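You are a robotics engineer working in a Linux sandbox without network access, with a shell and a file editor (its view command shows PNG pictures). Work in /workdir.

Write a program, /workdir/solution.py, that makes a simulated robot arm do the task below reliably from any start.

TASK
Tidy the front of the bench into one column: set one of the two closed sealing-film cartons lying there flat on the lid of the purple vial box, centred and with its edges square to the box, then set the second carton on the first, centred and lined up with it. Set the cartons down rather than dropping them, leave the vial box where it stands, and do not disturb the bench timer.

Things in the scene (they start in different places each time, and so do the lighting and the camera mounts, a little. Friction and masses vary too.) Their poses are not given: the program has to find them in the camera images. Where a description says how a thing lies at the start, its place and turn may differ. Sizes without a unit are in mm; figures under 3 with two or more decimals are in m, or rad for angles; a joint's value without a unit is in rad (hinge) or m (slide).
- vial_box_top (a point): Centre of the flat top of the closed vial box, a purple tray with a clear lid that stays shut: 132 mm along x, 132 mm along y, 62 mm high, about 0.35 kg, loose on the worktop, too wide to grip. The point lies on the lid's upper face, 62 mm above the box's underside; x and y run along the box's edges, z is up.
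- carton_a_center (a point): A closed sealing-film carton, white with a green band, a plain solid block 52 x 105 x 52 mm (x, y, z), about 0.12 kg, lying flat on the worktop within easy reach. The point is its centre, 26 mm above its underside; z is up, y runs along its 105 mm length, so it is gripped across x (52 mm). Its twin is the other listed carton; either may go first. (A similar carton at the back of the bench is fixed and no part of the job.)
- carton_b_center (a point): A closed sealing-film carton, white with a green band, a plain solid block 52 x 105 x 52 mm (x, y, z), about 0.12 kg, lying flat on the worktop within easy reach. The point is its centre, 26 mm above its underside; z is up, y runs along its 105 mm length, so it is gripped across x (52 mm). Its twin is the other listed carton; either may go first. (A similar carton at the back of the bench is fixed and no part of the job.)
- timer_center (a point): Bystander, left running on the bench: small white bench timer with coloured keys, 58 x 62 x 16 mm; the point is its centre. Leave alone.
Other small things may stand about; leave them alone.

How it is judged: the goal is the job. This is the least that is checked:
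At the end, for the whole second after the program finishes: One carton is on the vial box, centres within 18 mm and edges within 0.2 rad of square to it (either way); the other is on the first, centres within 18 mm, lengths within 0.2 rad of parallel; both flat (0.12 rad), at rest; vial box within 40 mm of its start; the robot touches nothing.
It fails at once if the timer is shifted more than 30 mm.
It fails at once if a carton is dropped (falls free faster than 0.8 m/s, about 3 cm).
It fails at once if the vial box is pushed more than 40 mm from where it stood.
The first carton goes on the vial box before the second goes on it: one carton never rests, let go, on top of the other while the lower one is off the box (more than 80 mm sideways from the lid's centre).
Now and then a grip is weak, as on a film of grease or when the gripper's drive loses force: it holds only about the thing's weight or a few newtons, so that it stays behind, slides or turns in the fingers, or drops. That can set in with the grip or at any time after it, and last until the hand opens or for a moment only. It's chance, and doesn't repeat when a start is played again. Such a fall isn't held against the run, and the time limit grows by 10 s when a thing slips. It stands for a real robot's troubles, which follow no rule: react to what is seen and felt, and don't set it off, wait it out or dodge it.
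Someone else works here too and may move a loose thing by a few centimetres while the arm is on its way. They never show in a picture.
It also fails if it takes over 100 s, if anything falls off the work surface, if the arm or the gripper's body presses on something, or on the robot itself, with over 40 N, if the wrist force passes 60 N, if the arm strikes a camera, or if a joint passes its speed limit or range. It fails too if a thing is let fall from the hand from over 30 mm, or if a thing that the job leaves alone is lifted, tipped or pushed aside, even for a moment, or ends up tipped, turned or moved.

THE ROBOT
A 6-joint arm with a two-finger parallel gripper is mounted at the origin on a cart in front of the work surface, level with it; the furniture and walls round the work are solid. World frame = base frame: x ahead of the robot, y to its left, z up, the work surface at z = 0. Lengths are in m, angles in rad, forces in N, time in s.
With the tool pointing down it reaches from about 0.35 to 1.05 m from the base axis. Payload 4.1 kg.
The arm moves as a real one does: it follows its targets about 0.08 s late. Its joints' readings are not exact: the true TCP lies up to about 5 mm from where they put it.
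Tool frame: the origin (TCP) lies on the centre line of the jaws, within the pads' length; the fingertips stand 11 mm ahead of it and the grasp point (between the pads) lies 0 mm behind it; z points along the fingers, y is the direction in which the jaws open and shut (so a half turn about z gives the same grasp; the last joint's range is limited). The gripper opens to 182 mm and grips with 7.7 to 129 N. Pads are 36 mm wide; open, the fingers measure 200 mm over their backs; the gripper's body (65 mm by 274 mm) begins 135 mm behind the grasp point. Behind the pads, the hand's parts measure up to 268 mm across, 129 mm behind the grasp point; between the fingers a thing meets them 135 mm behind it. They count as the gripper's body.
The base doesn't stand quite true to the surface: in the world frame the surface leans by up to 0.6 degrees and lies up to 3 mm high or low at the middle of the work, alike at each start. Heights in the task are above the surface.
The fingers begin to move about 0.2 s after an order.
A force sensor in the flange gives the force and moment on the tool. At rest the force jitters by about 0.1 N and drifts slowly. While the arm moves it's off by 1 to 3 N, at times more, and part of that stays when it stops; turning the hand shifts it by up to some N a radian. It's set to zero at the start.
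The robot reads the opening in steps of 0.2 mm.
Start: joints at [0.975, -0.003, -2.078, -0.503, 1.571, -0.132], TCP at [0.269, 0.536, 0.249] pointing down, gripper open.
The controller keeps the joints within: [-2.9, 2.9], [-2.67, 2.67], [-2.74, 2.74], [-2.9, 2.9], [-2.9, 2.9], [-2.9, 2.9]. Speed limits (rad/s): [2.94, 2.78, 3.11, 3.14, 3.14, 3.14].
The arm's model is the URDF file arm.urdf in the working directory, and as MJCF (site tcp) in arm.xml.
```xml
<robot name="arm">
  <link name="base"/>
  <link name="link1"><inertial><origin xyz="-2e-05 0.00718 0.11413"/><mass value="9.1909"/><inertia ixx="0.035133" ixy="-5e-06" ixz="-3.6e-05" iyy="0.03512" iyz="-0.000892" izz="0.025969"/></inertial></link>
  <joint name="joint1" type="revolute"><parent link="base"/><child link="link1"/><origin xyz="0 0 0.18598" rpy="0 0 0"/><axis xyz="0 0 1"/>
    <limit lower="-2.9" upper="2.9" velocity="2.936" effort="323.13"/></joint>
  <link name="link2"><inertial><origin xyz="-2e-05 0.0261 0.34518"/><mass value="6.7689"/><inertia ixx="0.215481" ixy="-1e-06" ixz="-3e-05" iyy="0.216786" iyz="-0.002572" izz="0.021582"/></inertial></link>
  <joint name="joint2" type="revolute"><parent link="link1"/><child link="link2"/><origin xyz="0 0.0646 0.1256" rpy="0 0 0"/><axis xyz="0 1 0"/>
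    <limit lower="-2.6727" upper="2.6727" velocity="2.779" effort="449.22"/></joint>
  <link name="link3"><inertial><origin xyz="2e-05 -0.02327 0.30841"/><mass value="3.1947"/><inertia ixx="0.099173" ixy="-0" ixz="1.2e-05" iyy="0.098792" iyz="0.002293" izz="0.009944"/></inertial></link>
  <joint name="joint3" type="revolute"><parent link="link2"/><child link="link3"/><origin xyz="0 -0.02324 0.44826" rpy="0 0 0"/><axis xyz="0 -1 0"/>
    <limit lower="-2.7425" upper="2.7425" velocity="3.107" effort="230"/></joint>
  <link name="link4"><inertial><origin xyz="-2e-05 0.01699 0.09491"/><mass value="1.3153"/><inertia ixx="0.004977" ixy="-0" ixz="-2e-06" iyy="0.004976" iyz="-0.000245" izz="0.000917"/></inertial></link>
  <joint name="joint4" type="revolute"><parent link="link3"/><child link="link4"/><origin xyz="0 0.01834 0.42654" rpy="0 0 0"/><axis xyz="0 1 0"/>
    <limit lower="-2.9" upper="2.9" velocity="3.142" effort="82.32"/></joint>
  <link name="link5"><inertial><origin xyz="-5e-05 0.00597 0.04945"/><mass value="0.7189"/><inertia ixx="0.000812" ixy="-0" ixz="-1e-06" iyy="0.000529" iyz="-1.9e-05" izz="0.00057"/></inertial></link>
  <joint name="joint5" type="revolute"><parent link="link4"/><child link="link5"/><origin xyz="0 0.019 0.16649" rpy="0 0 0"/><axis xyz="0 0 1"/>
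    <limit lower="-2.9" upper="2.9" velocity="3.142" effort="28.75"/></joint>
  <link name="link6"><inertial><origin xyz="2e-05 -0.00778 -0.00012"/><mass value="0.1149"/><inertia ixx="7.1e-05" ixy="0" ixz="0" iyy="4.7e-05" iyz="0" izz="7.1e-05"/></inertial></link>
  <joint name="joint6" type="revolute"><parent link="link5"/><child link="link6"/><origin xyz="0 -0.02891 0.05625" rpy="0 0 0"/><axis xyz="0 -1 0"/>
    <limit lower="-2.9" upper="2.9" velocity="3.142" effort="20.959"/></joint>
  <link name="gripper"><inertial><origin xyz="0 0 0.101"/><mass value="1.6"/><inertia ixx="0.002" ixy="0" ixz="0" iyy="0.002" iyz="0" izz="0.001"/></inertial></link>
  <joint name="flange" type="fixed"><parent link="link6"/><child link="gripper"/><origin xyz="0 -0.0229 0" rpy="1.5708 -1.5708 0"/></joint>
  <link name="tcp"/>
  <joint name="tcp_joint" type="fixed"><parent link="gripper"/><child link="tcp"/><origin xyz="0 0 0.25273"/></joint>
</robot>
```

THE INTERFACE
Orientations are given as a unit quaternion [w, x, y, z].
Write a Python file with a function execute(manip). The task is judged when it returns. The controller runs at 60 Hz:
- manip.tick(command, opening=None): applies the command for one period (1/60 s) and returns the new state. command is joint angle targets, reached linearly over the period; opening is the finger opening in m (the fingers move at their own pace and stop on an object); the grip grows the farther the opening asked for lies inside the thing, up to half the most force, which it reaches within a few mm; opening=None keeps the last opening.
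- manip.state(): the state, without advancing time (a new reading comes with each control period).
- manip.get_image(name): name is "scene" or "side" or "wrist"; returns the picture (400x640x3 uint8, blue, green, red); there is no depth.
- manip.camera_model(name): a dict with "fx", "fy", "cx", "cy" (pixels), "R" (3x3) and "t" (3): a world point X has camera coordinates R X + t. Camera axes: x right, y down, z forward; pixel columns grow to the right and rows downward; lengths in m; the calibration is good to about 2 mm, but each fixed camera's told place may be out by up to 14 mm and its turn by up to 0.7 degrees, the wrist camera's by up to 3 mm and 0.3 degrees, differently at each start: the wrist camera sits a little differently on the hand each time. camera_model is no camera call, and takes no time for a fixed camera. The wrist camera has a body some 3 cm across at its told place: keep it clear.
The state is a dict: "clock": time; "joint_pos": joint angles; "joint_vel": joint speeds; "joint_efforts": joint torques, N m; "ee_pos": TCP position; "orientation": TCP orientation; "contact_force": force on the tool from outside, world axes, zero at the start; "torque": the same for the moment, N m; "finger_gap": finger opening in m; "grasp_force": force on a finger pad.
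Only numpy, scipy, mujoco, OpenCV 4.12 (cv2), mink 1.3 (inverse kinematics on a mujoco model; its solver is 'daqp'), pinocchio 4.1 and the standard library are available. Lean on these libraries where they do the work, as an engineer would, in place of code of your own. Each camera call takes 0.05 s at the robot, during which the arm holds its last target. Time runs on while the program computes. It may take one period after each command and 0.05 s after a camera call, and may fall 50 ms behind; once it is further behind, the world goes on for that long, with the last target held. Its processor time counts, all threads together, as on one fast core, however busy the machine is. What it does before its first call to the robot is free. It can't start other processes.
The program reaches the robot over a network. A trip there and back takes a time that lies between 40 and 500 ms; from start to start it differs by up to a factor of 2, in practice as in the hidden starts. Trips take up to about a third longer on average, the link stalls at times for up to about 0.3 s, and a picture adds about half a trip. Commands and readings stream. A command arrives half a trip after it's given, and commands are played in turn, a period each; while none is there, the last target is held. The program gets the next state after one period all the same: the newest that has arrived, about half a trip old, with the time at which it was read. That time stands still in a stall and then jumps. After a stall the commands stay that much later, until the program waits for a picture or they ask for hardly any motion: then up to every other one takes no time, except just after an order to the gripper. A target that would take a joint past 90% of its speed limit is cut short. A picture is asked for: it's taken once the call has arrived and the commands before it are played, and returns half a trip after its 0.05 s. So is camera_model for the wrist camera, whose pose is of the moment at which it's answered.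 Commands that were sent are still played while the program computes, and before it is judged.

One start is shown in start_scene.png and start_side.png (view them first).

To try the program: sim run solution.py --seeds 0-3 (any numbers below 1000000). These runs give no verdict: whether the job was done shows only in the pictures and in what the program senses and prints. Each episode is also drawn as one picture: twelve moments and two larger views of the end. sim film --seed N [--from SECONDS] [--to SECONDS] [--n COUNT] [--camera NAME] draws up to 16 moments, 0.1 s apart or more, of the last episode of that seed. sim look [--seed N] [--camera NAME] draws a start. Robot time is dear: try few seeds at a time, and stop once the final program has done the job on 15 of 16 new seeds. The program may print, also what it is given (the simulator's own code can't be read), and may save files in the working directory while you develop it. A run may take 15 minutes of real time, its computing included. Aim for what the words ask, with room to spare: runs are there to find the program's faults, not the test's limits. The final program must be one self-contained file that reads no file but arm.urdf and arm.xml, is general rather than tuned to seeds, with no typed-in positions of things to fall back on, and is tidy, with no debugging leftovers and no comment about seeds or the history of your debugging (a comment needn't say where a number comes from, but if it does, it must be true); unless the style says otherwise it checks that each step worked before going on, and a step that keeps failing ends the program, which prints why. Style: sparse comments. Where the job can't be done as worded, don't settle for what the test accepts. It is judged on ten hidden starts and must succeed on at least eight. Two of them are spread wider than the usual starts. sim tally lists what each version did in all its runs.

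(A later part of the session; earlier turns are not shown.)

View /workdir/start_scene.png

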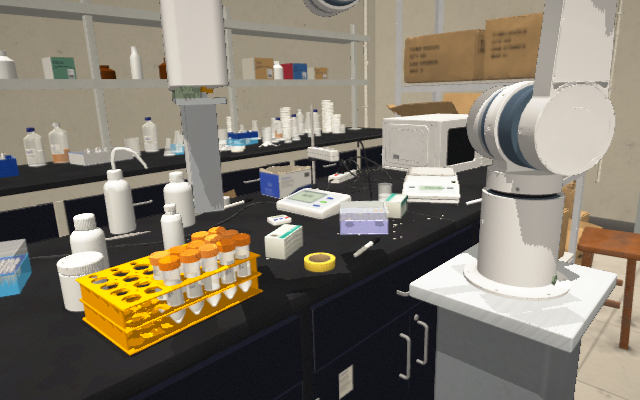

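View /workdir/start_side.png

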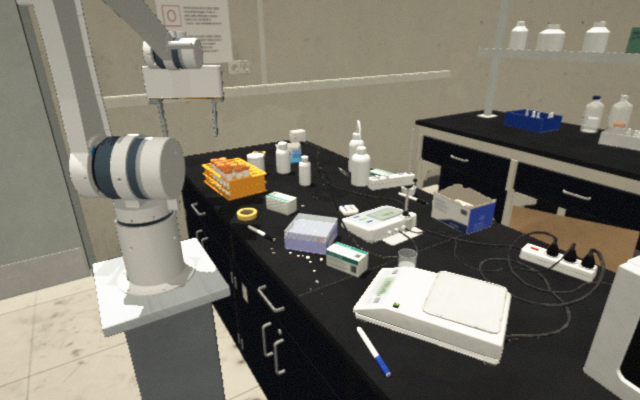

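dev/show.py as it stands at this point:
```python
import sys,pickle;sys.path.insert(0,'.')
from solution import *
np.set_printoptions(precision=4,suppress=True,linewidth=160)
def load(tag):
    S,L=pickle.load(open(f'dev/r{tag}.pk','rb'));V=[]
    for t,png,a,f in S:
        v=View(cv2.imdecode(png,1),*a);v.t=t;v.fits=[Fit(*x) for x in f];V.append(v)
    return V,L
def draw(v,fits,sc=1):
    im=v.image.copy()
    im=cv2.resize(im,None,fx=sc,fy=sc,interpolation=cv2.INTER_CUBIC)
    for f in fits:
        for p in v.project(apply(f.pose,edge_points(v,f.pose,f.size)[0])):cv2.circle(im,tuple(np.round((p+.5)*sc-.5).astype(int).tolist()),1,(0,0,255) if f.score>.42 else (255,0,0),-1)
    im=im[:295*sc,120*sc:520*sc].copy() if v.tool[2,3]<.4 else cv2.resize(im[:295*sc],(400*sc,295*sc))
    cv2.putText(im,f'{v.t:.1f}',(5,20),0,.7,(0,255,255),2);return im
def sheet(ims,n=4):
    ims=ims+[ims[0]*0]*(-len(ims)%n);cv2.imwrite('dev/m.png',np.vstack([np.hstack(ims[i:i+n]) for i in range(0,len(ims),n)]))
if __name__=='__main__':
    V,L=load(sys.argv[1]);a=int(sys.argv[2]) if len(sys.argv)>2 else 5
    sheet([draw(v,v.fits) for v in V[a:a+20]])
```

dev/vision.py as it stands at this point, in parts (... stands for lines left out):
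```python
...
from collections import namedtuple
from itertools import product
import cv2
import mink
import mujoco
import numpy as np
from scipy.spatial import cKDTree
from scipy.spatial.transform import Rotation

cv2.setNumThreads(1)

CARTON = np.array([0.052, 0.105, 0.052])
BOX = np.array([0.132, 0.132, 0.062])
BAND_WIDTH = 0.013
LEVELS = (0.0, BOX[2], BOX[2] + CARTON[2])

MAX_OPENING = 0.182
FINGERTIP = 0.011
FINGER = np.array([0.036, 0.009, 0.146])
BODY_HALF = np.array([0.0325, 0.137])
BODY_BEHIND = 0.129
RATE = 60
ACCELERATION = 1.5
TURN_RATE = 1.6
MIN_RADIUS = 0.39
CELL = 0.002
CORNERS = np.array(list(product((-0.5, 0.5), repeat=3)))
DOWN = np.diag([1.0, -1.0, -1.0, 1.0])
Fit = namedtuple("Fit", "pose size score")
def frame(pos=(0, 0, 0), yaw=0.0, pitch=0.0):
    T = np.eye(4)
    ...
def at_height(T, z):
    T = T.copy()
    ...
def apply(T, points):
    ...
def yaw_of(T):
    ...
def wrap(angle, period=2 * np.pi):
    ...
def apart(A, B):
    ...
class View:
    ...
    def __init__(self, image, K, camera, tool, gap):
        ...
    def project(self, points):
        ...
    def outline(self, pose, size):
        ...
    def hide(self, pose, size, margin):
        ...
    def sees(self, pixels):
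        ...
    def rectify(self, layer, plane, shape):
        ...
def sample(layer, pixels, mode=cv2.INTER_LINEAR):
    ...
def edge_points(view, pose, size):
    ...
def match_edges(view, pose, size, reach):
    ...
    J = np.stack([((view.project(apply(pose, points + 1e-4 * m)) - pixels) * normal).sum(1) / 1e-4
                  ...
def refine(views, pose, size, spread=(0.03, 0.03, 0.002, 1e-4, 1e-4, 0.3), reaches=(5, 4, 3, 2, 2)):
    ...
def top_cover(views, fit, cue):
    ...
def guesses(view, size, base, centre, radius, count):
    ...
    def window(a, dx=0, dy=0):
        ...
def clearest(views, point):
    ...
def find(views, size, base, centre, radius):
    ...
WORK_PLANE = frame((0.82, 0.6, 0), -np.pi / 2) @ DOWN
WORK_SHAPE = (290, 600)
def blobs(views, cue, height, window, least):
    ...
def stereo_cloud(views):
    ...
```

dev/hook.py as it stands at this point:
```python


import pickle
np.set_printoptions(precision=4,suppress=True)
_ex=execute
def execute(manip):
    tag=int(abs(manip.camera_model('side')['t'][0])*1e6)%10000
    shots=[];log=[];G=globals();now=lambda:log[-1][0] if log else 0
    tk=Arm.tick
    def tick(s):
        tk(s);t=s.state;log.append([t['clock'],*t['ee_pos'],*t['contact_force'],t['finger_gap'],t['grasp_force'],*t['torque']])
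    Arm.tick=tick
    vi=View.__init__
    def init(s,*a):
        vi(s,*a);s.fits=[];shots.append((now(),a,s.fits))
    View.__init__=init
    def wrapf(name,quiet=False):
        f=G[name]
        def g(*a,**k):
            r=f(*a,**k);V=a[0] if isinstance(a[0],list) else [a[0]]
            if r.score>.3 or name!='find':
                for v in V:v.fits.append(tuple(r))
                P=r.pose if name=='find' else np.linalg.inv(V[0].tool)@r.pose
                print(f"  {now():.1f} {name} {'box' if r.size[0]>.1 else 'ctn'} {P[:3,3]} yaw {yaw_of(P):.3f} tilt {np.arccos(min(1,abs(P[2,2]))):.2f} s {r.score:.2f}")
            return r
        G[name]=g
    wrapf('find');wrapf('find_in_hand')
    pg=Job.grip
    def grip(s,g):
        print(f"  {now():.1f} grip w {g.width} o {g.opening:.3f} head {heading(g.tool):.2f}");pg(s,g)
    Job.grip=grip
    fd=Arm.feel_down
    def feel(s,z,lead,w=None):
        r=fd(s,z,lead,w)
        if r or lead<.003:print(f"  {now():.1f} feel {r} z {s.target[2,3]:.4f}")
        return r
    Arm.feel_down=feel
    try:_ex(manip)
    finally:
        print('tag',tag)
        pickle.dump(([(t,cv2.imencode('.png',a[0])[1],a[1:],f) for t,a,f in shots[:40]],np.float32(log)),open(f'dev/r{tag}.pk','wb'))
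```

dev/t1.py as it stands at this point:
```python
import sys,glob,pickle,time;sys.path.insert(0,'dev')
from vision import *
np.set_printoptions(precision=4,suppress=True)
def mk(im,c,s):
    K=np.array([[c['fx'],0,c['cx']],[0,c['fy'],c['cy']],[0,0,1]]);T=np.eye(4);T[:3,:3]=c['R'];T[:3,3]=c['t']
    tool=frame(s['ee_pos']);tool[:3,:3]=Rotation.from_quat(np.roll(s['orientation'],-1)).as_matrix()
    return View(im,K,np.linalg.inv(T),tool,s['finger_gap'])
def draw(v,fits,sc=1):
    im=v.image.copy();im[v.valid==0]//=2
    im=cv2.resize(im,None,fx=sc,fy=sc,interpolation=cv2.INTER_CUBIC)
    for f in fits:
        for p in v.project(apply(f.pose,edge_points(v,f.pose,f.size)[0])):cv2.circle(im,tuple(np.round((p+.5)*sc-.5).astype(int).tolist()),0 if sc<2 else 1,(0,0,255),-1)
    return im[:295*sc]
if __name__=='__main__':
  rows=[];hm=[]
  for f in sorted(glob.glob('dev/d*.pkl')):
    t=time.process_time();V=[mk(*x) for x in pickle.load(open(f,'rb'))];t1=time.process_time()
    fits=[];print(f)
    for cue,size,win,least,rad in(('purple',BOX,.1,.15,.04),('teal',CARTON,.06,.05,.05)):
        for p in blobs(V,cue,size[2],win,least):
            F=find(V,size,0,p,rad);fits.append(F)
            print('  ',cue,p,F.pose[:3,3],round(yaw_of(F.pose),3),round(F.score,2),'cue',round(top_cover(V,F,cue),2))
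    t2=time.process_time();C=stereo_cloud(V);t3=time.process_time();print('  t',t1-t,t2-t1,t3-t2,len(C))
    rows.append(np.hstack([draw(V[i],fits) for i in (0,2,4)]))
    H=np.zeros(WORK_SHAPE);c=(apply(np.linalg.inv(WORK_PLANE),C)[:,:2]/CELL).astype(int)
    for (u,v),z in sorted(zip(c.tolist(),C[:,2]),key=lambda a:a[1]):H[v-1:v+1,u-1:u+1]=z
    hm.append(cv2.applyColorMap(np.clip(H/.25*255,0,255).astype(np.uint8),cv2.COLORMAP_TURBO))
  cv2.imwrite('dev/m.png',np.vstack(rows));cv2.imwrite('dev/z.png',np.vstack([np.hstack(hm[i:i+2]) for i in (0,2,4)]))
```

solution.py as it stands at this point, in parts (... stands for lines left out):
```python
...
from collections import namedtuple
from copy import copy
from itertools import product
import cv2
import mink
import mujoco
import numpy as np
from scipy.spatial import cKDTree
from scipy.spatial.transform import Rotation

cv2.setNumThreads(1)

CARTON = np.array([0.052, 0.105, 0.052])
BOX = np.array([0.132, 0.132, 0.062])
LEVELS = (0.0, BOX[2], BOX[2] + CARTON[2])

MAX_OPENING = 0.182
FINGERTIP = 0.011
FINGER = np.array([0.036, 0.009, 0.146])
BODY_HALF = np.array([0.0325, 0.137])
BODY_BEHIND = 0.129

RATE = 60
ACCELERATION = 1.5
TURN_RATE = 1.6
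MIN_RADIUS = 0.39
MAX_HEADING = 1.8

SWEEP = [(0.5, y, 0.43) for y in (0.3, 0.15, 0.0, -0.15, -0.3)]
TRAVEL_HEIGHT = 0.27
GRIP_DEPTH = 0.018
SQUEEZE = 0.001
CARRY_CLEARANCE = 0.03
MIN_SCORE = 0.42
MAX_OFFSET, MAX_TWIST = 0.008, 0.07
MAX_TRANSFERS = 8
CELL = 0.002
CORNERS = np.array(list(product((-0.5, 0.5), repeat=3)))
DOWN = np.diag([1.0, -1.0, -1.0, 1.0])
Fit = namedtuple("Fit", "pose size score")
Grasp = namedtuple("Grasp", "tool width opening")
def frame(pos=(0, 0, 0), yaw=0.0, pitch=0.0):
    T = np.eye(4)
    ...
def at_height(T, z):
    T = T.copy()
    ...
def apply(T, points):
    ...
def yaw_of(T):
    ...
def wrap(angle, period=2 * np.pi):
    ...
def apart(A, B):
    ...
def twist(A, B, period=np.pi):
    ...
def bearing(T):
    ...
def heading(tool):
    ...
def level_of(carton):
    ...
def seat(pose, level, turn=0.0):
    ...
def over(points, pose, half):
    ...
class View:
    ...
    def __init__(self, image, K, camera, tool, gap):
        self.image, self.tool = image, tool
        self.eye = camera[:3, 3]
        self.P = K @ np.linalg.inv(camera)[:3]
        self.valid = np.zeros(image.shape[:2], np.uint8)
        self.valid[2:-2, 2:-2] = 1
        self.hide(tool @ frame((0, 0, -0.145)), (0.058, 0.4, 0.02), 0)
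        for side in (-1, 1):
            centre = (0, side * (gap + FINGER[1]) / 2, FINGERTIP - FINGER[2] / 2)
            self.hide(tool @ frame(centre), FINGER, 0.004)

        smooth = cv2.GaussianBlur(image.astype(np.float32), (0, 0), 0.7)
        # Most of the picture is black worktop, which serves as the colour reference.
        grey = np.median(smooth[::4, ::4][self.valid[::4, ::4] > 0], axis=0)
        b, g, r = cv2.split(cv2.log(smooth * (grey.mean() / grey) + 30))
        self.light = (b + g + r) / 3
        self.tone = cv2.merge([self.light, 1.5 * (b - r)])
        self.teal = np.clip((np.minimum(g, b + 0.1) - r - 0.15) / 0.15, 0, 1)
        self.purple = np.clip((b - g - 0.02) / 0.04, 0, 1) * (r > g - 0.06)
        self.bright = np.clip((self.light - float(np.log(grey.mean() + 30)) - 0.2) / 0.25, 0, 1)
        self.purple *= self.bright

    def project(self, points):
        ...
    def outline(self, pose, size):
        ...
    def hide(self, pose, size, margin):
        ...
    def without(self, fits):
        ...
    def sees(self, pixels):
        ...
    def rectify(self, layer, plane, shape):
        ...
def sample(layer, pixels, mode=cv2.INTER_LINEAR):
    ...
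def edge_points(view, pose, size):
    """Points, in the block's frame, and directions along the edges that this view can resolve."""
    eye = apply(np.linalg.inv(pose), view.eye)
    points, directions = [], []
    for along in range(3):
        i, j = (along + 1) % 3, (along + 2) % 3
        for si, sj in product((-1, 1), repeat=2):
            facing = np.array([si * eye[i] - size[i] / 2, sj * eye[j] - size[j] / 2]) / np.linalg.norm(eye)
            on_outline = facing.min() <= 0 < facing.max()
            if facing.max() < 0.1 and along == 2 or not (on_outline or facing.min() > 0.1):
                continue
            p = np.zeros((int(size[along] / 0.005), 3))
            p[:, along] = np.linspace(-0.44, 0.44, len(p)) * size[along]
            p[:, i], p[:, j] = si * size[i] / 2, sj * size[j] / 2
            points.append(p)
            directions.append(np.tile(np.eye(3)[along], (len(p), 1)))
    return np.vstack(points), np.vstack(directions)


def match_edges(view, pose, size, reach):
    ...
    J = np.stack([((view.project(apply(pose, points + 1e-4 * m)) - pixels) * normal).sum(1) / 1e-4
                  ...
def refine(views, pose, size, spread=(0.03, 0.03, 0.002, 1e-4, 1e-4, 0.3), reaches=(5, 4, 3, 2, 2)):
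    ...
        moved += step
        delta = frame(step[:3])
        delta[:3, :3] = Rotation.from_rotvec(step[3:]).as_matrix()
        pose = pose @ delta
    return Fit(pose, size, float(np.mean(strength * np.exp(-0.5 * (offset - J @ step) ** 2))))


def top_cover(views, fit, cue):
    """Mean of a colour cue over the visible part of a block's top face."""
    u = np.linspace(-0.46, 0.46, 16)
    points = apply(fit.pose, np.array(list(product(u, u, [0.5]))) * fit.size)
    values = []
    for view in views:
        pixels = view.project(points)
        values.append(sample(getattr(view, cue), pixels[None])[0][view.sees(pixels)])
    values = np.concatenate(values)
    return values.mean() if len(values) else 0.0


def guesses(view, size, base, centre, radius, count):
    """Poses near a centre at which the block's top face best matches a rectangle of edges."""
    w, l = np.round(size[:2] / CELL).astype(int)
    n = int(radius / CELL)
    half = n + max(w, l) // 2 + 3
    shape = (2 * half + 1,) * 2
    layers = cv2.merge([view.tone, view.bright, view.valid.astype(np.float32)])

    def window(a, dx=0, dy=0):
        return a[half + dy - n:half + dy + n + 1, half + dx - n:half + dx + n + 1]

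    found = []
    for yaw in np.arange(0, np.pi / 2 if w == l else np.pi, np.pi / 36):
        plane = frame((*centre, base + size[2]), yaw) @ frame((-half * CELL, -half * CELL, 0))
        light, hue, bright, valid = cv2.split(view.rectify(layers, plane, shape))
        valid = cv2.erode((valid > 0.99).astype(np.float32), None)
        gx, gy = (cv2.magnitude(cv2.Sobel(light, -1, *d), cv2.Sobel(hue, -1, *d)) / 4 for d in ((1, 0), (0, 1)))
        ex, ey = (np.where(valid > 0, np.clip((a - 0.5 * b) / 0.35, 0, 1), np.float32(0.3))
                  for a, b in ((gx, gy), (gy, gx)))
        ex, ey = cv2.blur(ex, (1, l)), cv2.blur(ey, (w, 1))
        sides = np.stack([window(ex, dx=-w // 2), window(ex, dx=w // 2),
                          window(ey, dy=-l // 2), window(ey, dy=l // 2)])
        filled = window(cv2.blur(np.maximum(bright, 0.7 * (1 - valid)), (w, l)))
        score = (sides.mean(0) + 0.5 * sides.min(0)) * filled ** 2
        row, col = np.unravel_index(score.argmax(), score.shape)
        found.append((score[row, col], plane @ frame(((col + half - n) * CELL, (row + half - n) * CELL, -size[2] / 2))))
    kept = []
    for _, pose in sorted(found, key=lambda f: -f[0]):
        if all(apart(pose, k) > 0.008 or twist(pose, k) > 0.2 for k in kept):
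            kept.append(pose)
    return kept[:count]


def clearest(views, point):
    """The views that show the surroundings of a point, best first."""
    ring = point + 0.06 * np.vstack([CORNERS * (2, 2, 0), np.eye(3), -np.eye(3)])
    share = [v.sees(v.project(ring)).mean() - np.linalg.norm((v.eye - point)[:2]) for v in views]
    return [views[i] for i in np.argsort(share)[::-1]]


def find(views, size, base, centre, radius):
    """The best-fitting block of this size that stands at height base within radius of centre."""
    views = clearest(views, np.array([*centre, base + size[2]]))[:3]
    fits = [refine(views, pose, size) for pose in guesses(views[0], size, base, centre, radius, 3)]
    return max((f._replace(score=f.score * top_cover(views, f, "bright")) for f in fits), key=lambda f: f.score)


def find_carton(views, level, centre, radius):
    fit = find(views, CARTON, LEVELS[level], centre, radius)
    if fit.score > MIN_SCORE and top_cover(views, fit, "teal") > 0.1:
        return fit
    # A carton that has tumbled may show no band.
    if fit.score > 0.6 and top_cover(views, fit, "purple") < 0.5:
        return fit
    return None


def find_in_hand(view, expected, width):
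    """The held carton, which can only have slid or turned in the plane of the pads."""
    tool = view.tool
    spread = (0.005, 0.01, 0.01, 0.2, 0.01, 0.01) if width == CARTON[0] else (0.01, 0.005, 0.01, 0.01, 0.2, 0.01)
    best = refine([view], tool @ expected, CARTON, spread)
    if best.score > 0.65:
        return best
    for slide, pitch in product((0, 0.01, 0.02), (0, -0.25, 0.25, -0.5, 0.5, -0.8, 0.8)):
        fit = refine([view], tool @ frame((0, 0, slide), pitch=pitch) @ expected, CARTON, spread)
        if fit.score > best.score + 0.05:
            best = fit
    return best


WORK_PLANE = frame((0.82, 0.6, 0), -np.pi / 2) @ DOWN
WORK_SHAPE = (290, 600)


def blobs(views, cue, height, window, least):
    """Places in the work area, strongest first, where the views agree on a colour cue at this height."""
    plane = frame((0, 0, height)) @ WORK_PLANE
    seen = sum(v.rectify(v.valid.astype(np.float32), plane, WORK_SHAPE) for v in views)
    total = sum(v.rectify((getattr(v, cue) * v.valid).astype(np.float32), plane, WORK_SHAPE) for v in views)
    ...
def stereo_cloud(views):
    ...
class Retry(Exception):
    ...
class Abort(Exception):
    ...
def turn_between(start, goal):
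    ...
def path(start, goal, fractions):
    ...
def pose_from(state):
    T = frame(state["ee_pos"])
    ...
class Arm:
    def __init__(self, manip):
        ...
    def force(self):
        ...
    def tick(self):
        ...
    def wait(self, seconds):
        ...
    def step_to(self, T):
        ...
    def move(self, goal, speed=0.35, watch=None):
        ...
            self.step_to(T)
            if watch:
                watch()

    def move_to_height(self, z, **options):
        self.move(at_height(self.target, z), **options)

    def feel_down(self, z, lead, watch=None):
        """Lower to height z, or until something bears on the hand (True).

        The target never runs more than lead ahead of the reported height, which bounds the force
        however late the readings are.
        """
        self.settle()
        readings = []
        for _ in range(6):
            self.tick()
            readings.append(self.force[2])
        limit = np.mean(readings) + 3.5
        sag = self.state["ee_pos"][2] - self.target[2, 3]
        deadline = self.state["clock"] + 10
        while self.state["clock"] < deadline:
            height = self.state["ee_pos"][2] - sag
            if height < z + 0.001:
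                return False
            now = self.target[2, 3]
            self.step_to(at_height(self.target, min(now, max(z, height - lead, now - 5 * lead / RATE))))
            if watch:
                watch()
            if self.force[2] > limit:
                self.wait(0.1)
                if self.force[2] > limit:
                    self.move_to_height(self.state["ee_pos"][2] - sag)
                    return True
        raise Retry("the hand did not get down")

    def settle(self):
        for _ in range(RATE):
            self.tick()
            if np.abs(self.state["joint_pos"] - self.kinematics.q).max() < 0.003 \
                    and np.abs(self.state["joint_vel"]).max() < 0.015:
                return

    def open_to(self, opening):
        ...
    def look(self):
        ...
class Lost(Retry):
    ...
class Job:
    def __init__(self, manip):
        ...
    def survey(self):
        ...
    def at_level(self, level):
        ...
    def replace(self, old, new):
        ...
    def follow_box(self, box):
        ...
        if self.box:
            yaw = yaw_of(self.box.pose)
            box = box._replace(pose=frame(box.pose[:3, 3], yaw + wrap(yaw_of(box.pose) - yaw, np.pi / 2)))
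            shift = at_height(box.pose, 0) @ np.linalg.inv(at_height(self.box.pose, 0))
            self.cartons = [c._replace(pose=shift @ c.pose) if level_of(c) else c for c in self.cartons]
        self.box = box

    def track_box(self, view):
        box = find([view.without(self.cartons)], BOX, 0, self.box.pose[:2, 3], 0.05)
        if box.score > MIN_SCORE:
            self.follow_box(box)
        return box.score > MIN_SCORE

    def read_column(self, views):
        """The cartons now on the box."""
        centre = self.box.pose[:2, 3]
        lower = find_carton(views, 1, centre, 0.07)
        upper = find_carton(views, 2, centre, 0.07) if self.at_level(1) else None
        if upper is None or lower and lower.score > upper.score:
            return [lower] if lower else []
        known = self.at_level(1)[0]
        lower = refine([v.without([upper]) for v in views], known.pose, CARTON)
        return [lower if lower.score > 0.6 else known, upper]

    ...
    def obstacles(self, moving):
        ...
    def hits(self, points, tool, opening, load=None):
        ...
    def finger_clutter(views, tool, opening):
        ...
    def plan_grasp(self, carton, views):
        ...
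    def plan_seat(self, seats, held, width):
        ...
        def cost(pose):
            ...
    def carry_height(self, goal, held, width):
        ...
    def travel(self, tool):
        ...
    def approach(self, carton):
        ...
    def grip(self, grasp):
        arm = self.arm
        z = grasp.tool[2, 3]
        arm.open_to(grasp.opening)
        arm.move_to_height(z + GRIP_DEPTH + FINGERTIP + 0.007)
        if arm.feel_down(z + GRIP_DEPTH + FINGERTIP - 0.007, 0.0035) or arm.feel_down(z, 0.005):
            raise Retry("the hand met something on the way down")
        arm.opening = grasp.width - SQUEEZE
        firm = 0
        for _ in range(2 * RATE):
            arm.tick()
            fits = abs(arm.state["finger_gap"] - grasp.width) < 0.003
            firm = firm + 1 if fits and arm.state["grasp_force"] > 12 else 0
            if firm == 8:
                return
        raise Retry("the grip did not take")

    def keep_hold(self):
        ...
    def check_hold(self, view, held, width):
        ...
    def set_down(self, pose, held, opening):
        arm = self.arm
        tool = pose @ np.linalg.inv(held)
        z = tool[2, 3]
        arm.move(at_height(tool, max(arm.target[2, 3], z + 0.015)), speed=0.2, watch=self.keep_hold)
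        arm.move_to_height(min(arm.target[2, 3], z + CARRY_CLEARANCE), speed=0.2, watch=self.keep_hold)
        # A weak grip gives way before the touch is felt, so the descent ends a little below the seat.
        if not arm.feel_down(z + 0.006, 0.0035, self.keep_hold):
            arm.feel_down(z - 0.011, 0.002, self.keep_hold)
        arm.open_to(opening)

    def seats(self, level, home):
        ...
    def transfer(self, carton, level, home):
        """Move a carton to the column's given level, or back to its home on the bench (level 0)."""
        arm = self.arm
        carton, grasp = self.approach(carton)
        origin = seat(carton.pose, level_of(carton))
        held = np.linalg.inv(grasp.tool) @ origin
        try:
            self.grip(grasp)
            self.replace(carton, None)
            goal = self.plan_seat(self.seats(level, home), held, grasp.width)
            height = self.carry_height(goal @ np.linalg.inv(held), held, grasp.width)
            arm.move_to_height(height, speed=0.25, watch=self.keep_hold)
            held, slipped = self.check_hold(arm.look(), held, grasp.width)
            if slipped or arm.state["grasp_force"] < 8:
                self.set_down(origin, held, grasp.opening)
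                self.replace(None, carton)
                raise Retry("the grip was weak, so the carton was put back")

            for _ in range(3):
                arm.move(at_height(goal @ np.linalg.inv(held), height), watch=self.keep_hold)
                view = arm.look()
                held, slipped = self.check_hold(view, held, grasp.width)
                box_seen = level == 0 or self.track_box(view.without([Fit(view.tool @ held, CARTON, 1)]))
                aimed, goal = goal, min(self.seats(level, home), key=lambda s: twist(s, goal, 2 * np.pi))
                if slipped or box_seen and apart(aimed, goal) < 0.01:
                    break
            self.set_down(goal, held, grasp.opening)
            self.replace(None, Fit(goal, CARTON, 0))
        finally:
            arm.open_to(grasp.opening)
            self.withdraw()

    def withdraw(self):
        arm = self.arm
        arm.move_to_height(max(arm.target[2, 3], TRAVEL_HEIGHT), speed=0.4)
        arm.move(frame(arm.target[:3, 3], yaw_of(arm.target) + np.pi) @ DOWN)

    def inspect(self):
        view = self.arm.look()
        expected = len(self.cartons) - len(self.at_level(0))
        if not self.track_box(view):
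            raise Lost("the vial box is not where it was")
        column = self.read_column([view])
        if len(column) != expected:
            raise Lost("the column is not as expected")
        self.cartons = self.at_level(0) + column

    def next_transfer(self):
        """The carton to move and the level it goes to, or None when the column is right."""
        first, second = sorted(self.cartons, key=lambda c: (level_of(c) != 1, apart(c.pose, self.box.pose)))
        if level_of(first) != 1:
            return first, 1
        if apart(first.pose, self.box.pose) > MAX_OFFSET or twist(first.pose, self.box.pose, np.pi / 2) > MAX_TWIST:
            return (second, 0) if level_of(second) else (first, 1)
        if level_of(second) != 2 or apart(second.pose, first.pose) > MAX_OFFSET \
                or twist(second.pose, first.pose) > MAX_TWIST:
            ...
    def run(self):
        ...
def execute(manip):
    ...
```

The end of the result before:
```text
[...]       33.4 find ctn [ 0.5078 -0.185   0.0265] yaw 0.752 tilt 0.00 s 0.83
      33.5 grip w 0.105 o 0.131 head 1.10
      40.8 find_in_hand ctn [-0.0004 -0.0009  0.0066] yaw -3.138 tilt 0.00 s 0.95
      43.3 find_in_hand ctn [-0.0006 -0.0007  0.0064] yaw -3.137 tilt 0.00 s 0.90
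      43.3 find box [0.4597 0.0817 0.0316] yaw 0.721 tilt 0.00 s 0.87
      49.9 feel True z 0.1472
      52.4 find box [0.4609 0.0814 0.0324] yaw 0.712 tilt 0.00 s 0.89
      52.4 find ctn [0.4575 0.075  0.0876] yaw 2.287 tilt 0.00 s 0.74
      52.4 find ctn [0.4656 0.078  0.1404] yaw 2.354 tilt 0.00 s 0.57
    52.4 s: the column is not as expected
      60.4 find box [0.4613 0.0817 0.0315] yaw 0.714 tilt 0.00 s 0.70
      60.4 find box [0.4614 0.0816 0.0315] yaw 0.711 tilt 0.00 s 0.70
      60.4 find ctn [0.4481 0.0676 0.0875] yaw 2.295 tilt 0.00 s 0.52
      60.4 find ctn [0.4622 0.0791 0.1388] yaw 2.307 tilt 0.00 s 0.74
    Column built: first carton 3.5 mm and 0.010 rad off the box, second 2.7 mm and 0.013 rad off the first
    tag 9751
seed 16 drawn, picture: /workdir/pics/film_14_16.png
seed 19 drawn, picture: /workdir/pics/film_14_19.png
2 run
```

```bash
cd /workdir; python3 - <<'E'
import sys;sys.path.insert(0,'dev')
from show import *
A,_=load(8858);B,_=load(9751)
I=[A[i] for i in (6,7,8,9,15)]+[B[i] for i in (7,9,11,12,13,14)]
sheet([draw(v,v.fits,2)[100:,100:700] for v in I],3)
E
```

View /workdir/dev/m.png

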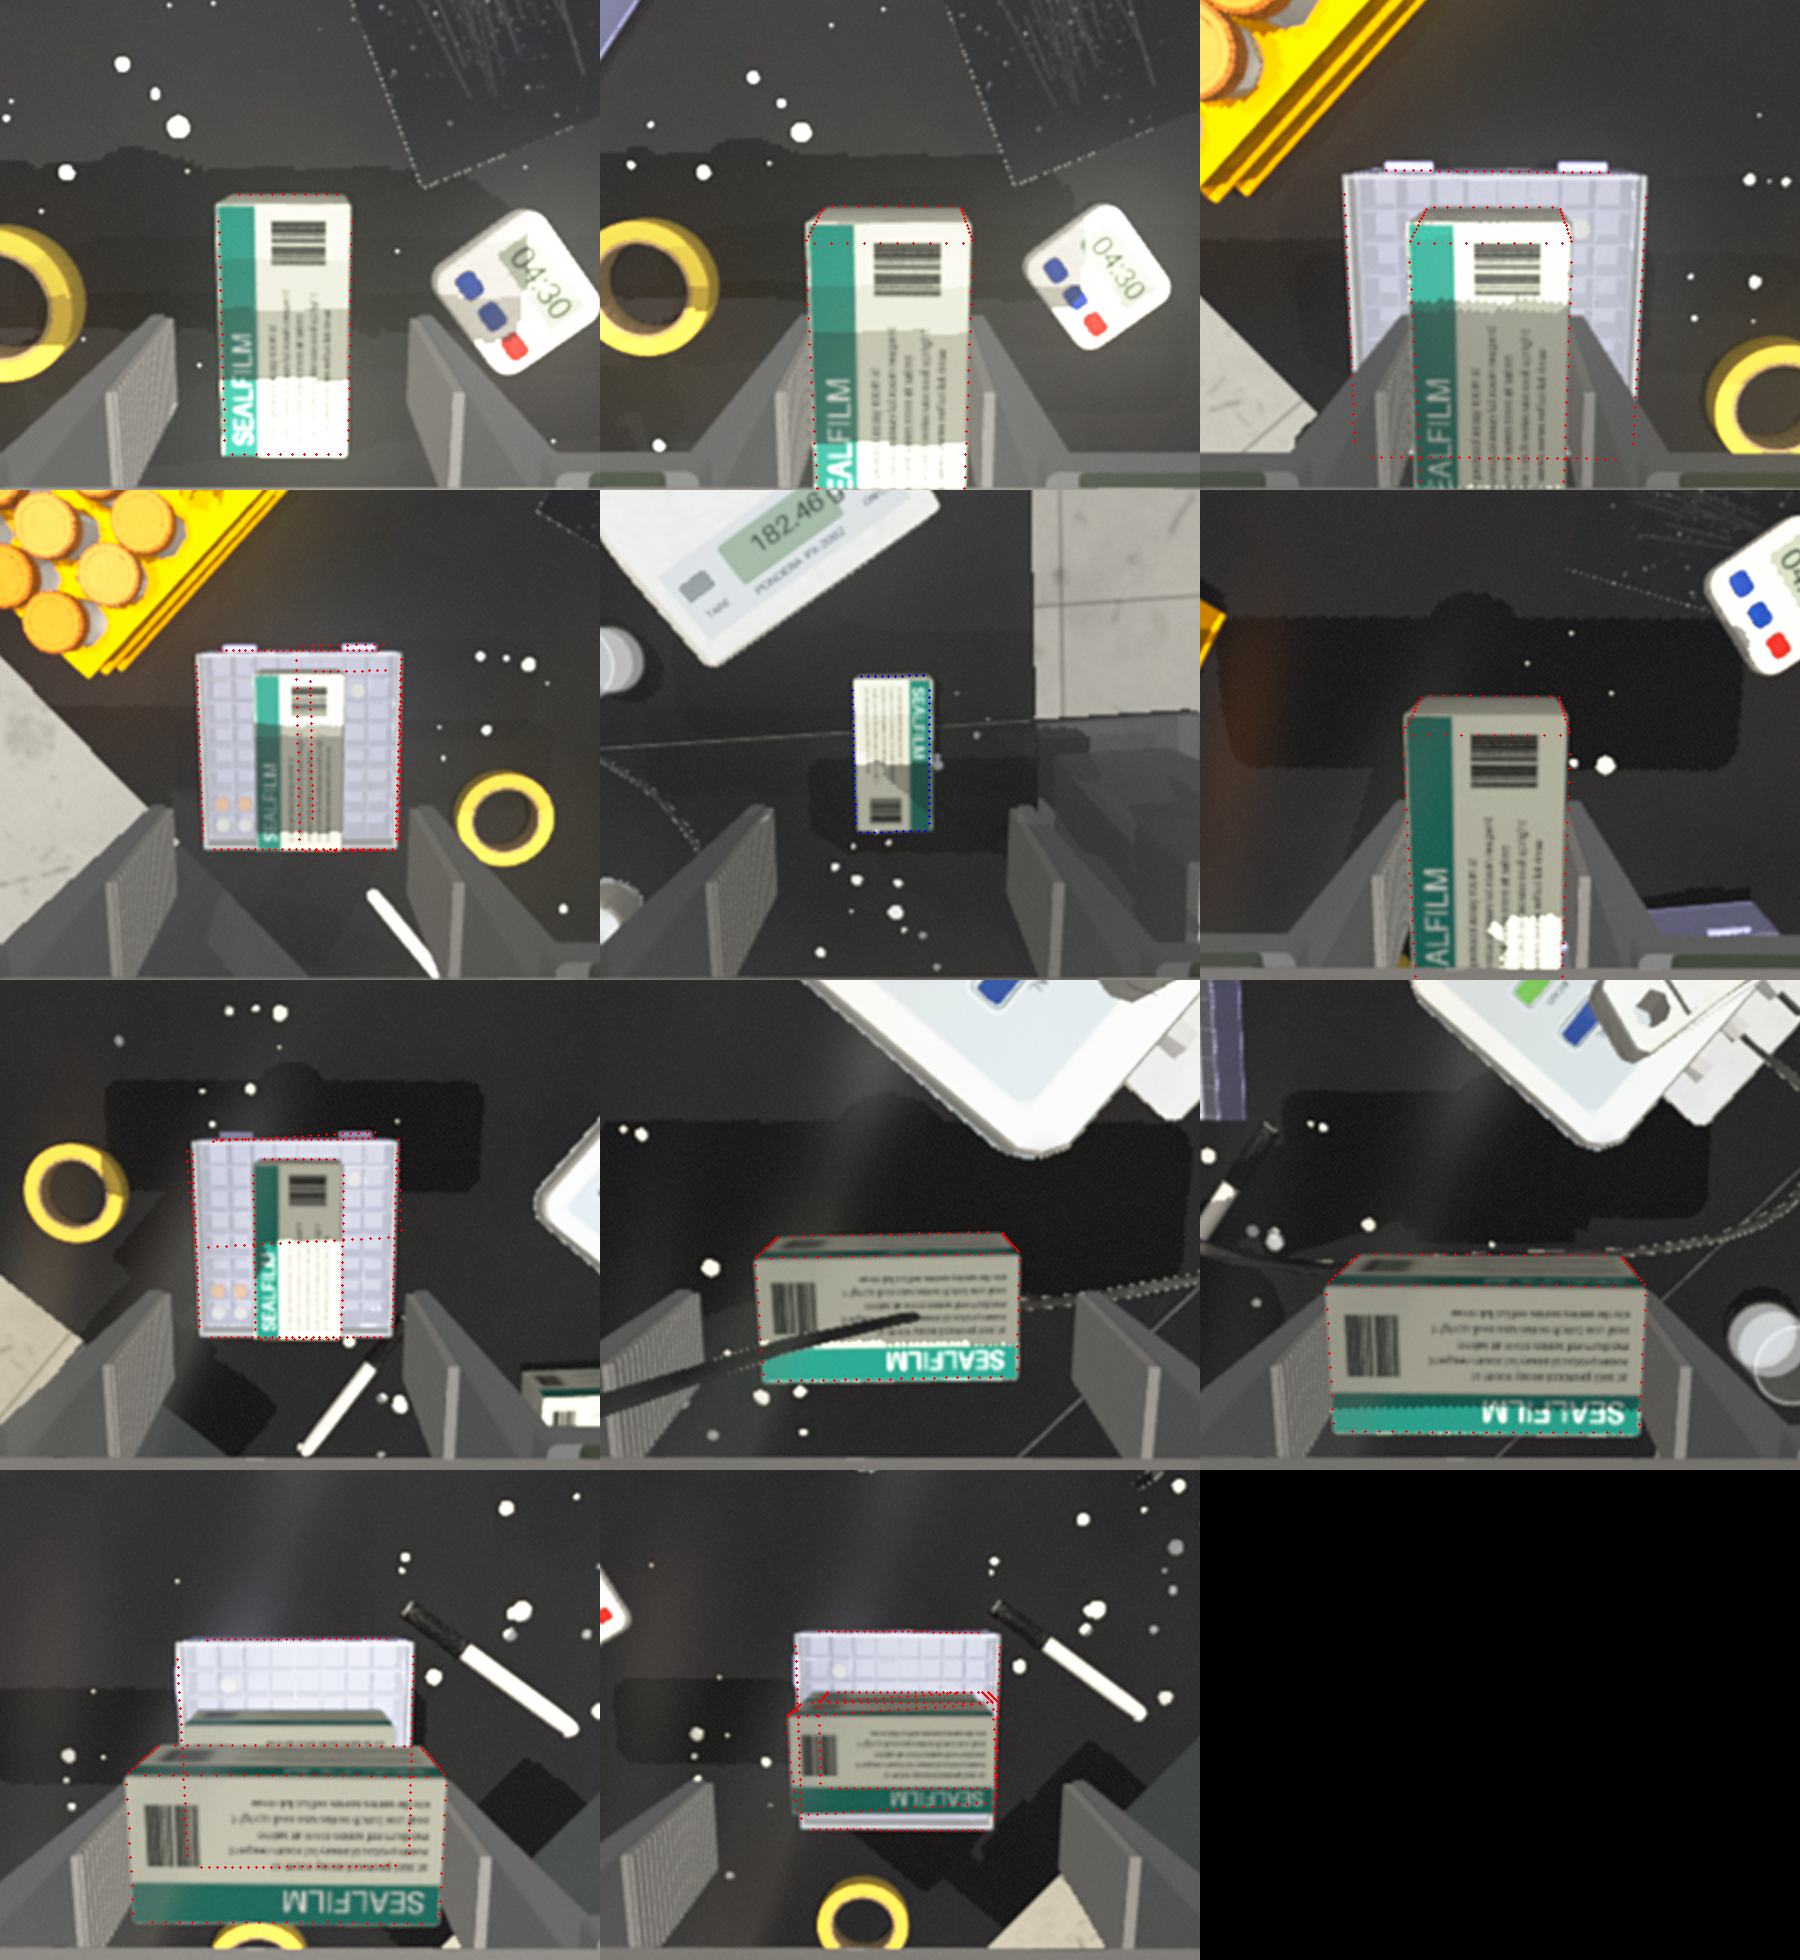

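```bash
cd /workdir; cat > dev/ed.py <<'E'
class Ed:
    def __init__(s):s.t=open('/workdir/solution.py').read()
    def r(s,a,b):
        assert s.t.count(a)==1,(s.t.count(a),a);s.t=s.t.replace(a,b)
    def between(s,a,b,new):
        i=s.t.index(a);j=s.t.index(b,i);s.t=s.t[:i]+new+s.t[j:]
    def save(s):open('/workdir/solution.py','w').write(s.t)
E
python3 - <<'E'
import sys;sys.path.insert(0,'dev')
from ed import Ed
e=Ed()
e.r("LEVELS = (","BAND_WIDTH = 0.013\nLEVELS = (")
e.r('''(0.058, 0.4, 0.02), 0)
''','''(0.058, 0.4, 0.02), 0)
        self.clear_of_body = self.valid.copy()
''')
e.between("        # Most of the picture","        b, g, r =",'''        # The darker part of the picture is black worktop, which serves as the colour reference.
        pixels = smooth[::4, ::4][self.valid[::4, ::4] > 0]
        grey = np.median(pixels[np.argsort(pixels.sum(1))[len(pixels) // 10:len(pixels) // 2]], axis=0)
''')
e.r("self.image, self.tool = image, tool","self.image, self.tool, self.focal = image, tool, K[0, 0]")
e.r("- 0.2) / 0.25, 0, 1)","- 0.25) / 0.25, 0, 1)")
e.r('''    points, directions = [], []
''','''    # A face seen more obliquely than this is under four pixels wide.
    grazing = 4 * np.linalg.norm(eye) / (view.focal * size.min())
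    points, directions = [], []
''')
e.r("if facing.max() < 0.1 and along == 2 or not (on_outline or facing.min() > 0.1):","if not (facing.min() > grazing or on_outline and (along < 2 or facing.max() > grazing)):")
e.between("def top_cover","def guesses",'''def top_cover(views, fit, cue, across=(-0.46, 0.46)):
    """Mean of a colour cue over the visible part of a block's top face, or of a strip along it."""
    grid = product(np.linspace(*across, 10), np.linspace(-0.46, 0.46, 20), [0.5])
    points = apply(fit.pose, np.array(list(grid)) * fit.size)
    values = []
    for view in views:
        pixels = view.project(points)
        values.append(sample(getattr(view, cue), pixels[None])[0][view.sees(pixels)])
    values = np.concatenate(values)
    return values.mean() if len(values) else 0.0


def band(views, fit):
    """How well the green band lies along one edge of a carton's top, and nowhere else on it."""
    strips = [top_cover(views, fit, "teal", across) for across in ((-0.47, -0.28), (0.28, 0.47))]
    return max(strips) - top_cover(views, fit, "teal", (-0.2, 0.2))


''')
e.r("layers = cv2.merge([view.tone, view.bright, view.valid.astype(np.float32)])","""layers = cv2.merge([view.tone, view.bright, view.valid.astype(np.float32)])
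    stripe = round(BAND_WIDTH / CELL)""")
e.r('''        score = (sides.mean(0) + 0.5 * sides.min(0)) * filled ** 2
''','''        score = (sides.mean(0) + 0.5 * sides.min(0)) * filled
        if size is CARTON:
            teal = cv2.blur(view.rectify(view.teal, plane, shape) * valid, (stripe, l))
            score += np.maximum(window(teal, dx=(w - stripe) // 2), window(teal, dx=-((w - stripe) // 2)))
''')
e.between("def find(views","def find_in_hand",'''def find(views, size, base, centre, radius):
    """The best-fitting block of this size that stands at height base within radius of centre."""
    views = clearest(views, np.array([*centre, base + size[2]]))[:3]
    starts = [pose for view in views[:2] for pose in guesses(view, size, base, centre, radius, 3)]
    fits = [refine(views, pose, size) for pose in starts]
    fits = [f._replace(score=f.score * min(1.0, 0.3 + top_cover(views, f, "bright"))) for f in fits]
    return max(fits, key=lambda f: f.score + (0.5 * band(views, f) if size is CARTON else 0))


def find_carton(views, level, centre, radius):
    fit = find(views, CARTON, LEVELS[level], centre, radius)
    if fit.score > MIN_SCORE and band(views, fit) > 0.45:
        return fit
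    # A carton that has tumbled may show no band.
    if fit.score > 0.62 and top_cover(views, fit, "purple") < 0.4:
        return fit
    return None


''')
e.between("def find_in_hand","WORK_PLANE = ",'''def find_in_hand(view, expected, width):
    """The held carton, which can only have slid or turned in the plane of the pads."""
    view = copy(view)
    view.valid = view.clear_of_body
    spread = (0.005, 0.01, 0.005, 0.1, 0.01, 0.01) if width == CARTON[0] else (0.01, 0.005, 0.005, 0.01, 0.1, 0.01)

    def best_of(changes):
        starts = (view.tool @ frame((shift, 0, slide), pitch=pitch) @ expected for shift, slide, pitch in changes)
        return max((refine([view], pose, CARTON, spread) for pose in starts), key=lambda f: f.score)

    unmoved = best_of(product((0, -0.003, 0.003), [0], [0]))
    if unmoved.score > 0.75:
        return unmoved
    moved = best_of(product([0], (0, 0.01, 0.02), np.linspace(-0.9, 0.9, 13)))
    return moved if moved.score > unmoved.score + 0.1 else unmoved


''')
e.between("    def feel_down","    def settle",'''    def feel_down(self, stages, watch=None):
        """Lower through (height, lead) stages; stop and return True if something bears on the hand.

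        The target never runs more than lead ahead of the reported height, which bounds the force
        however late the readings are.
        """
        self.settle()
        readings = []
        for _ in range(6):
            self.tick()
            readings.append(self.force[2])
        limit = np.mean(readings) + 3.5
        sag = self.state["ee_pos"][2] - self.target[2, 3]
        end = stages[-1][0]
        for _ in range(10 * RATE):
            height, now = self.state["ee_pos"][2] - sag, self.target[2, 3]
            if height < end + 0.0015:
                return False
            lead = next((lead for z, lead in stages if now > z), 0)
            self.step_to(at_height(self.target, min(now, max(end, height - lead, now - 5 * lead / RATE))))
            if watch:
                watch()
            if self.force[2] > limit:
                self.wait(0.1)
                if self.force[2] > limit:
                    self.move_to_height(self.state["ee_pos"][2] - sag)
                    return True
        raise Retry("the hand did not get down")

''')
e.r("if arm.feel_down(z + GRIP_DEPTH + FINGERTIP - 0.007, 0.0035) or arm.feel_down(z, 0.005):","if arm.feel_down([(z + GRIP_DEPTH + FINGERTIP - 0.007, 0.0035), (z, 0.005)]):")
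e.r('''        if not arm.feel_down(z + 0.006, 0.0035, self.keep_hold):
            arm.feel_down(z - 0.011, 0.002, self.keep_hold)
''','''        arm.feel_down([(z + 0.005, 0.0035), (z - 0.011, 0.002)], self.keep_hold)
''')
e.r("z + CARRY_CLEARANCE), speed=0.2","z + 0.02), speed=0.2")
e.between("    def inspect","        if len(column) != expected",'''    def inspect(self):
        """Look at the column from above and from one side."""
        arm = self.arm
        views = [arm.look()]
        arm.opening = MAX_OPENING
        aside = [arm.target @ frame((-0.02, side, -0.03)) for side in (-0.09, 0.09)]
        arm.move(min(aside, key=lambda T: np.hypot(*(T[:2, 3] - SWEEP[2][:2]))), speed=0.5)
        arm.open_to(MAX_OPENING)
        views.append(arm.look())
        expected = len(self.cartons) - len(self.at_level(0))
        if not self.track_box(views):
            raise Lost("the vial box is not where it was")
        column = self.read_column(views)
''')
e.r('''    def track_box(self, view):
        box = find([view.without(self.cartons)], BOX''','''    def track_box(self, views):
        box = find([v.without(self.cartons) for v in views], BOX''')
e.r("self.track_box(view.without([Fit(view.tool @ held, CARTON, 1)]))","self.track_box([view.without([Fit(view.tool @ held, CARTON, 1)])])")
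e.r('''        lower = refine([v.without([upper]) for v in views], known.pose, CARTON)
        return [lower if lower.score > 0.6 else known, upper]''','''        lower = refine([v.without([upper]) for v in views], known.pose, CARTON)
        return [lower if lower.score > 0.7 else known, upper]''')
e.r("TURN_RATE = 1.6","TURN_RATE = 1.7")
e.save()
h=open('dev/hook.py').read()
h=h.replace("def feel(s,z,lead,w=None):\n        r=fd(s,z,lead,w)\n        if r or lead<.003:","def feel(s,st,w=None):\n        r=fd(s,st,w)\n        if r or w:")
h=h.replace("s {r.score:.2f}\"","s {r.score:.2f} b {band(V,r):.2f}\"").replace("r.score>.3 or","r.score>.4 or")
open('dev/hook.py','w').write(h)
E
cat > dev/t2.py <<'E'
import sys,time;sys.path.insert(0,'dev')
from show import *
A,_=load(8858);B,_=load(9751);out=[]
def p(n,V,f):print(n,f.pose[:3,3],round(yaw_of(f.pose),3),'s %.2f b %.2f pur %.2f br %.2f'%(f.score,band(V,f),top_cover(V,f,'purple'),top_cover(V,f,'bright')))
for n,V,c in(('A9',A[9:10],(.404,.257)),('Asw',A[10:15],(.404,.257)),('B9',B[9:10],(.46,.08)),('B14',B[14:15],(.46,.08)),('Bsw',B[15:20],(.46,.08))):
    for l in(1,2):p(n+' L%d'%l,V,find(V,CARTON,LEVELS[l],c,.07))
for V,c in((A[5:6],(.6,.1)),(A[6:7],(.6,.1)),(A[15:16],(.38,-.28)),(B[5:6],(.52,.23)),(B[6:7],(.52,.23)),(B[10:11],(.5,-.18)),(B[11:12],(.5,-.18))):
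    t=time.process_time();f=find(V,CARTON,0,c,.06);p('%.2f'%(time.process_time()-t),V,f)
for v,q in((A[7],1),(A[8],1),(B[7],1),(B[8],1),(B[12],0),(B[13],0)):
    H=np.linalg.inv(frame(yaw=q*np.pi/2)@frame((0,0,.008))@DOWN)
    f=find_in_hand(v,H,CARTON[1-q]);P=np.linalg.inv(v.tool)@f.pose;print(P[:3,3],Rotation.from_matrix(H[:3,:3].T@P[:3,:3]).as_rotvec(),f.score);out.append(draw(v,[f],2)[100:,100:700])
sheet(out,3)
E
OMP_NUM_THREADS=1 python3 dev/t2.py; sed -i 's/^from vision import/sys.path.insert(0,".");from solution import/' dev/t1.py;  OMP_NUM_THREADS=1 python3 dev/t1.py | awk '/dev/ || $(NF-2)>0.45'
```

```text
A9 L1 [0.406  0.2568 0.0869] 2.401 s 0.88 b 0.89 pur 0.12 br 0.86
A9 L2 [0.4212 0.2671 0.1394] 2.402 s 0.50 b 0.77 pur 0.36 br 0.92
Asw L1 [0.4047 0.2603 0.0854] 2.404 s 0.80 b 0.94 pur 0.01 br 0.97
Asw L2 [0.4205 0.2568 0.1396] 2.431 s 0.50 b 0.17 pur 0.06 br 0.72
B9 L1 [0.4636 0.0795 0.0878] 2.284 s 0.85 b 0.97 pur 0.00 br 0.89
B9 L2 [0.4783 0.086  0.1393] 2.278 s 0.58 b 0.82 pur 0.23 br 0.91
B14 L1 [0.4473 0.0866 0.0871] 2.281 s 0.64 b 0.85 pur 0.00 br 0.81
B14 L2 [0.4641 0.0807 0.1392] 2.285 s 0.86 b 0.96 pur 0.00 br 0.81
Bsw L1 [0.4485 0.0679 0.0877] 2.293 s 0.55 b 0.20 pur 0.03 br 0.95
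Bsw L2 [0.4624 0.0789 0.1385] 2.289 s 0.75 b 0.89 pur 0.00 br 0.99
0.04 [0.6152 0.1003 0.026 ] -0.053 s 0.96 b 0.99 pur 0.00 br 0.91
0.04 [0.6131 0.1022 0.0263] 3.091 s 0.85 b 0.83 pur 0.00 br 0.88
0.04 [ 0.3865 -0.2762  0.0256] -0.063 s 0.94 b 0.97 pur 0.00 br 0.84
0.04 [0.527  0.2342 0.0263] 2.177 s 0.90 b 0.98 pur 0.00 br 0.86
0.06 [0.525  0.235  0.0274] 2.177 s 0.85 b 0.91 pur 0.00 br 0.80
0.05 [ 0.509  -0.1853  0.0264] 0.742 s 0.84 b 0.99 pur 0.00 br 0.99
0.05 [ 0.5078 -0.185   0.0265] 0.752 s 0.91 b 0.92 pur 0.00 br 0.93
[0.0002 0.0007 0.0086] [ 0.0016  0.0003 -0.001 ] 0.9363390483991457
[-0.      0.0006  0.0092] [-0.0089 -0.0003 -0.0005] 0.9651343198884645
[-0.0001 -0.0004  0.0108] [ 0.0228  0.0003 -0.0009] 0.9171474191867117
[-0.0006 -0.0005  0.011 ] [0.0124 0.001  0.0006] 0.9482533414081108
[-0.0004 -0.0009  0.0064] [-0.0014 -0.0022 -0.0039] 0.9196510014382955
[-0.0005 -0.0009  0.0063] [-0.0017  0.0015 -0.0037] 0.8827673975282686
dev/d2186.pkl
   purple [0.586 0.106] [0.581  0.1202 0.0351] 0.382 0.77 cue 0.77
   teal [ 0.338 -0.298] [ 0.3582 -0.2895  0.0271] 0.585 0.87 cue 0.24
   teal [0.368 0.258] [0.3593 0.235  0.0254] 1.829 0.89 cue 0.27
   teal [0.31  0.242] [0.3593 0.235  0.0254] 1.829 0.89 cue 0.27
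   teal [ 0.326 -0.55 ] [ 0.2889 -0.5714  0.0259] 2.918 0.54 cue 0.0
   teal [ 0.372 -0.348] [ 0.3582 -0.2895  0.0271] 0.574 0.86 cue 0.24
   teal [ 0.368 -0.246] [ 0.358  -0.2893  0.0268] 0.578 0.79 cue 0.24
  t 0.05328746000000001 0.9803562360000001 0.23620987100000002 21525
dev/d5543.pkl
   purple [ 0.462 -0.072] [ 0.4485 -0.0729  0.0328] 0.292 0.72 cue 0.77
   teal [0.498 0.182] [0.4773 0.174  0.0276] 0.839 0.78 cue 0.25
   teal [ 0.486 -0.214] [ 0.4691 -0.2314  0.0275] 1.491 0.84 cue 0.25
   teal [ 0.426 -0.212] [ 0.4692 -0.2316  0.0285] 1.501 0.77 cue 0.25
   teal [ 0.326 -0.554] [ 0.2881 -0.5743  0.0259] 2.922 0.59 cue 0.0
   teal [0.452 0.222] [0.4771 0.1745 0.0286] 0.831 0.77 cue 0.26
   teal [ 0.636 -0.13 ] [ 0.6431 -0.1634  0.0261] 1.637 0.49 cue 0.0
  t 0.04940813000000022 1.1518995129999998 0.209803301 21271
dev/d6685.pkl
   purple [0.538 0.048] [0.5366 0.06   0.0311] 0.412 0.57 cue 0.63
   teal [ 0.364 -0.262] [ 0.3524 -0.2778  0.0273] 1.254 0.8 cue 0.25
   teal [0.46  0.282] [0.4777 0.2984 0.025 ] 1.419 0.75 cue 0.29
   teal [0.52  0.274] [0.4777 0.2984 0.0269] 1.418 0.85 cue 0.27
   teal [ 0.308 -0.24 ] [ 0.3526 -0.2779  0.0276] 1.237 0.79 cue 0.25
  t 0.03994215499999987 0.8068022020000001 0.2160250330000002 19639
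dev/d8858.pkl
   purple [0.418 0.252] [0.4037 0.2583 0.033 ] 0.845 0.8 cue 0.86
   teal [ 0.36  -0.298] [ 0.3827 -0.2825  0.0274] 3.055 0.72 cue 0.23
   teal [0.572 0.116] [0.5895 0.1077 0.0275] 3.092 0.84 cue 0.28
   teal [ 0.364 -0.238] [ 0.3827 -0.2823  0.0267] 3.07 0.76 cue 0.23
   teal [0.57  0.056] [0.5924 0.1066 0.0254] -0.024 0.61 cue 0.24
   teal [0.574 0.176] [0.5895 0.1077 0.0275] 3.091 0.84 cue 0.28
  t 0.03726235400000011 1.3162319670000002 0.2091369099999998 16930
dev/d8988.pkl
   purple [0.482 0.25 ] [0.4712 0.2543 0.032 ] 0.283 0.78 cue 0.51
   teal [ 0.484 -0.222] [ 0.4935 -0.2019  0.0264] 0.694 0.83 cue 0.26
   teal [ 0.41  -0.096] [ 0.4182 -0.0764  0.0255] 1.758 0.73 cue 0.3
   teal [ 0.328 -0.546] [ 0.2896 -0.5682  0.0259] 2.919 0.55 cue 0.0
   teal [ 0.444 -0.176] [ 0.4935 -0.2019  0.0264] 0.694 0.83 cue 0.26
   teal [ 0.468 -0.08 ] [ 0.417  -0.0758  0.0231] 1.773 0.75 cue 0.31
   teal [ 0.504 -0.164] [ 0.4935 -0.2019  0.0264] 0.695 0.83 cue 0.26
  t 0.04277021600000008 0.9925470909999996 0.20702131999999995 17807
dev/d9751.pkl
   purple [0.472 0.082] [0.4608 0.0816 0.0312] 0.718 0.76 cue 0.86
   teal [0.528 0.256] [0.5284 0.2345 0.0253] 2.17 0.84 cue 0.26
   teal [ 0.482 -0.186] [ 0.5095 -0.1851  0.0271] 0.742 0.81 cue 0.24
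   teal [ 0.524 -0.23 ] [ 0.5095 -0.1851  0.0271] 0.741 0.81 cue 0.24
   teal [0.478 0.222] [0.5284 0.2345 0.0253] 2.171 0.84 cue 0.26
  t 0.03610718399999957 1.153769424000001 0.19781686600000015 18119
```

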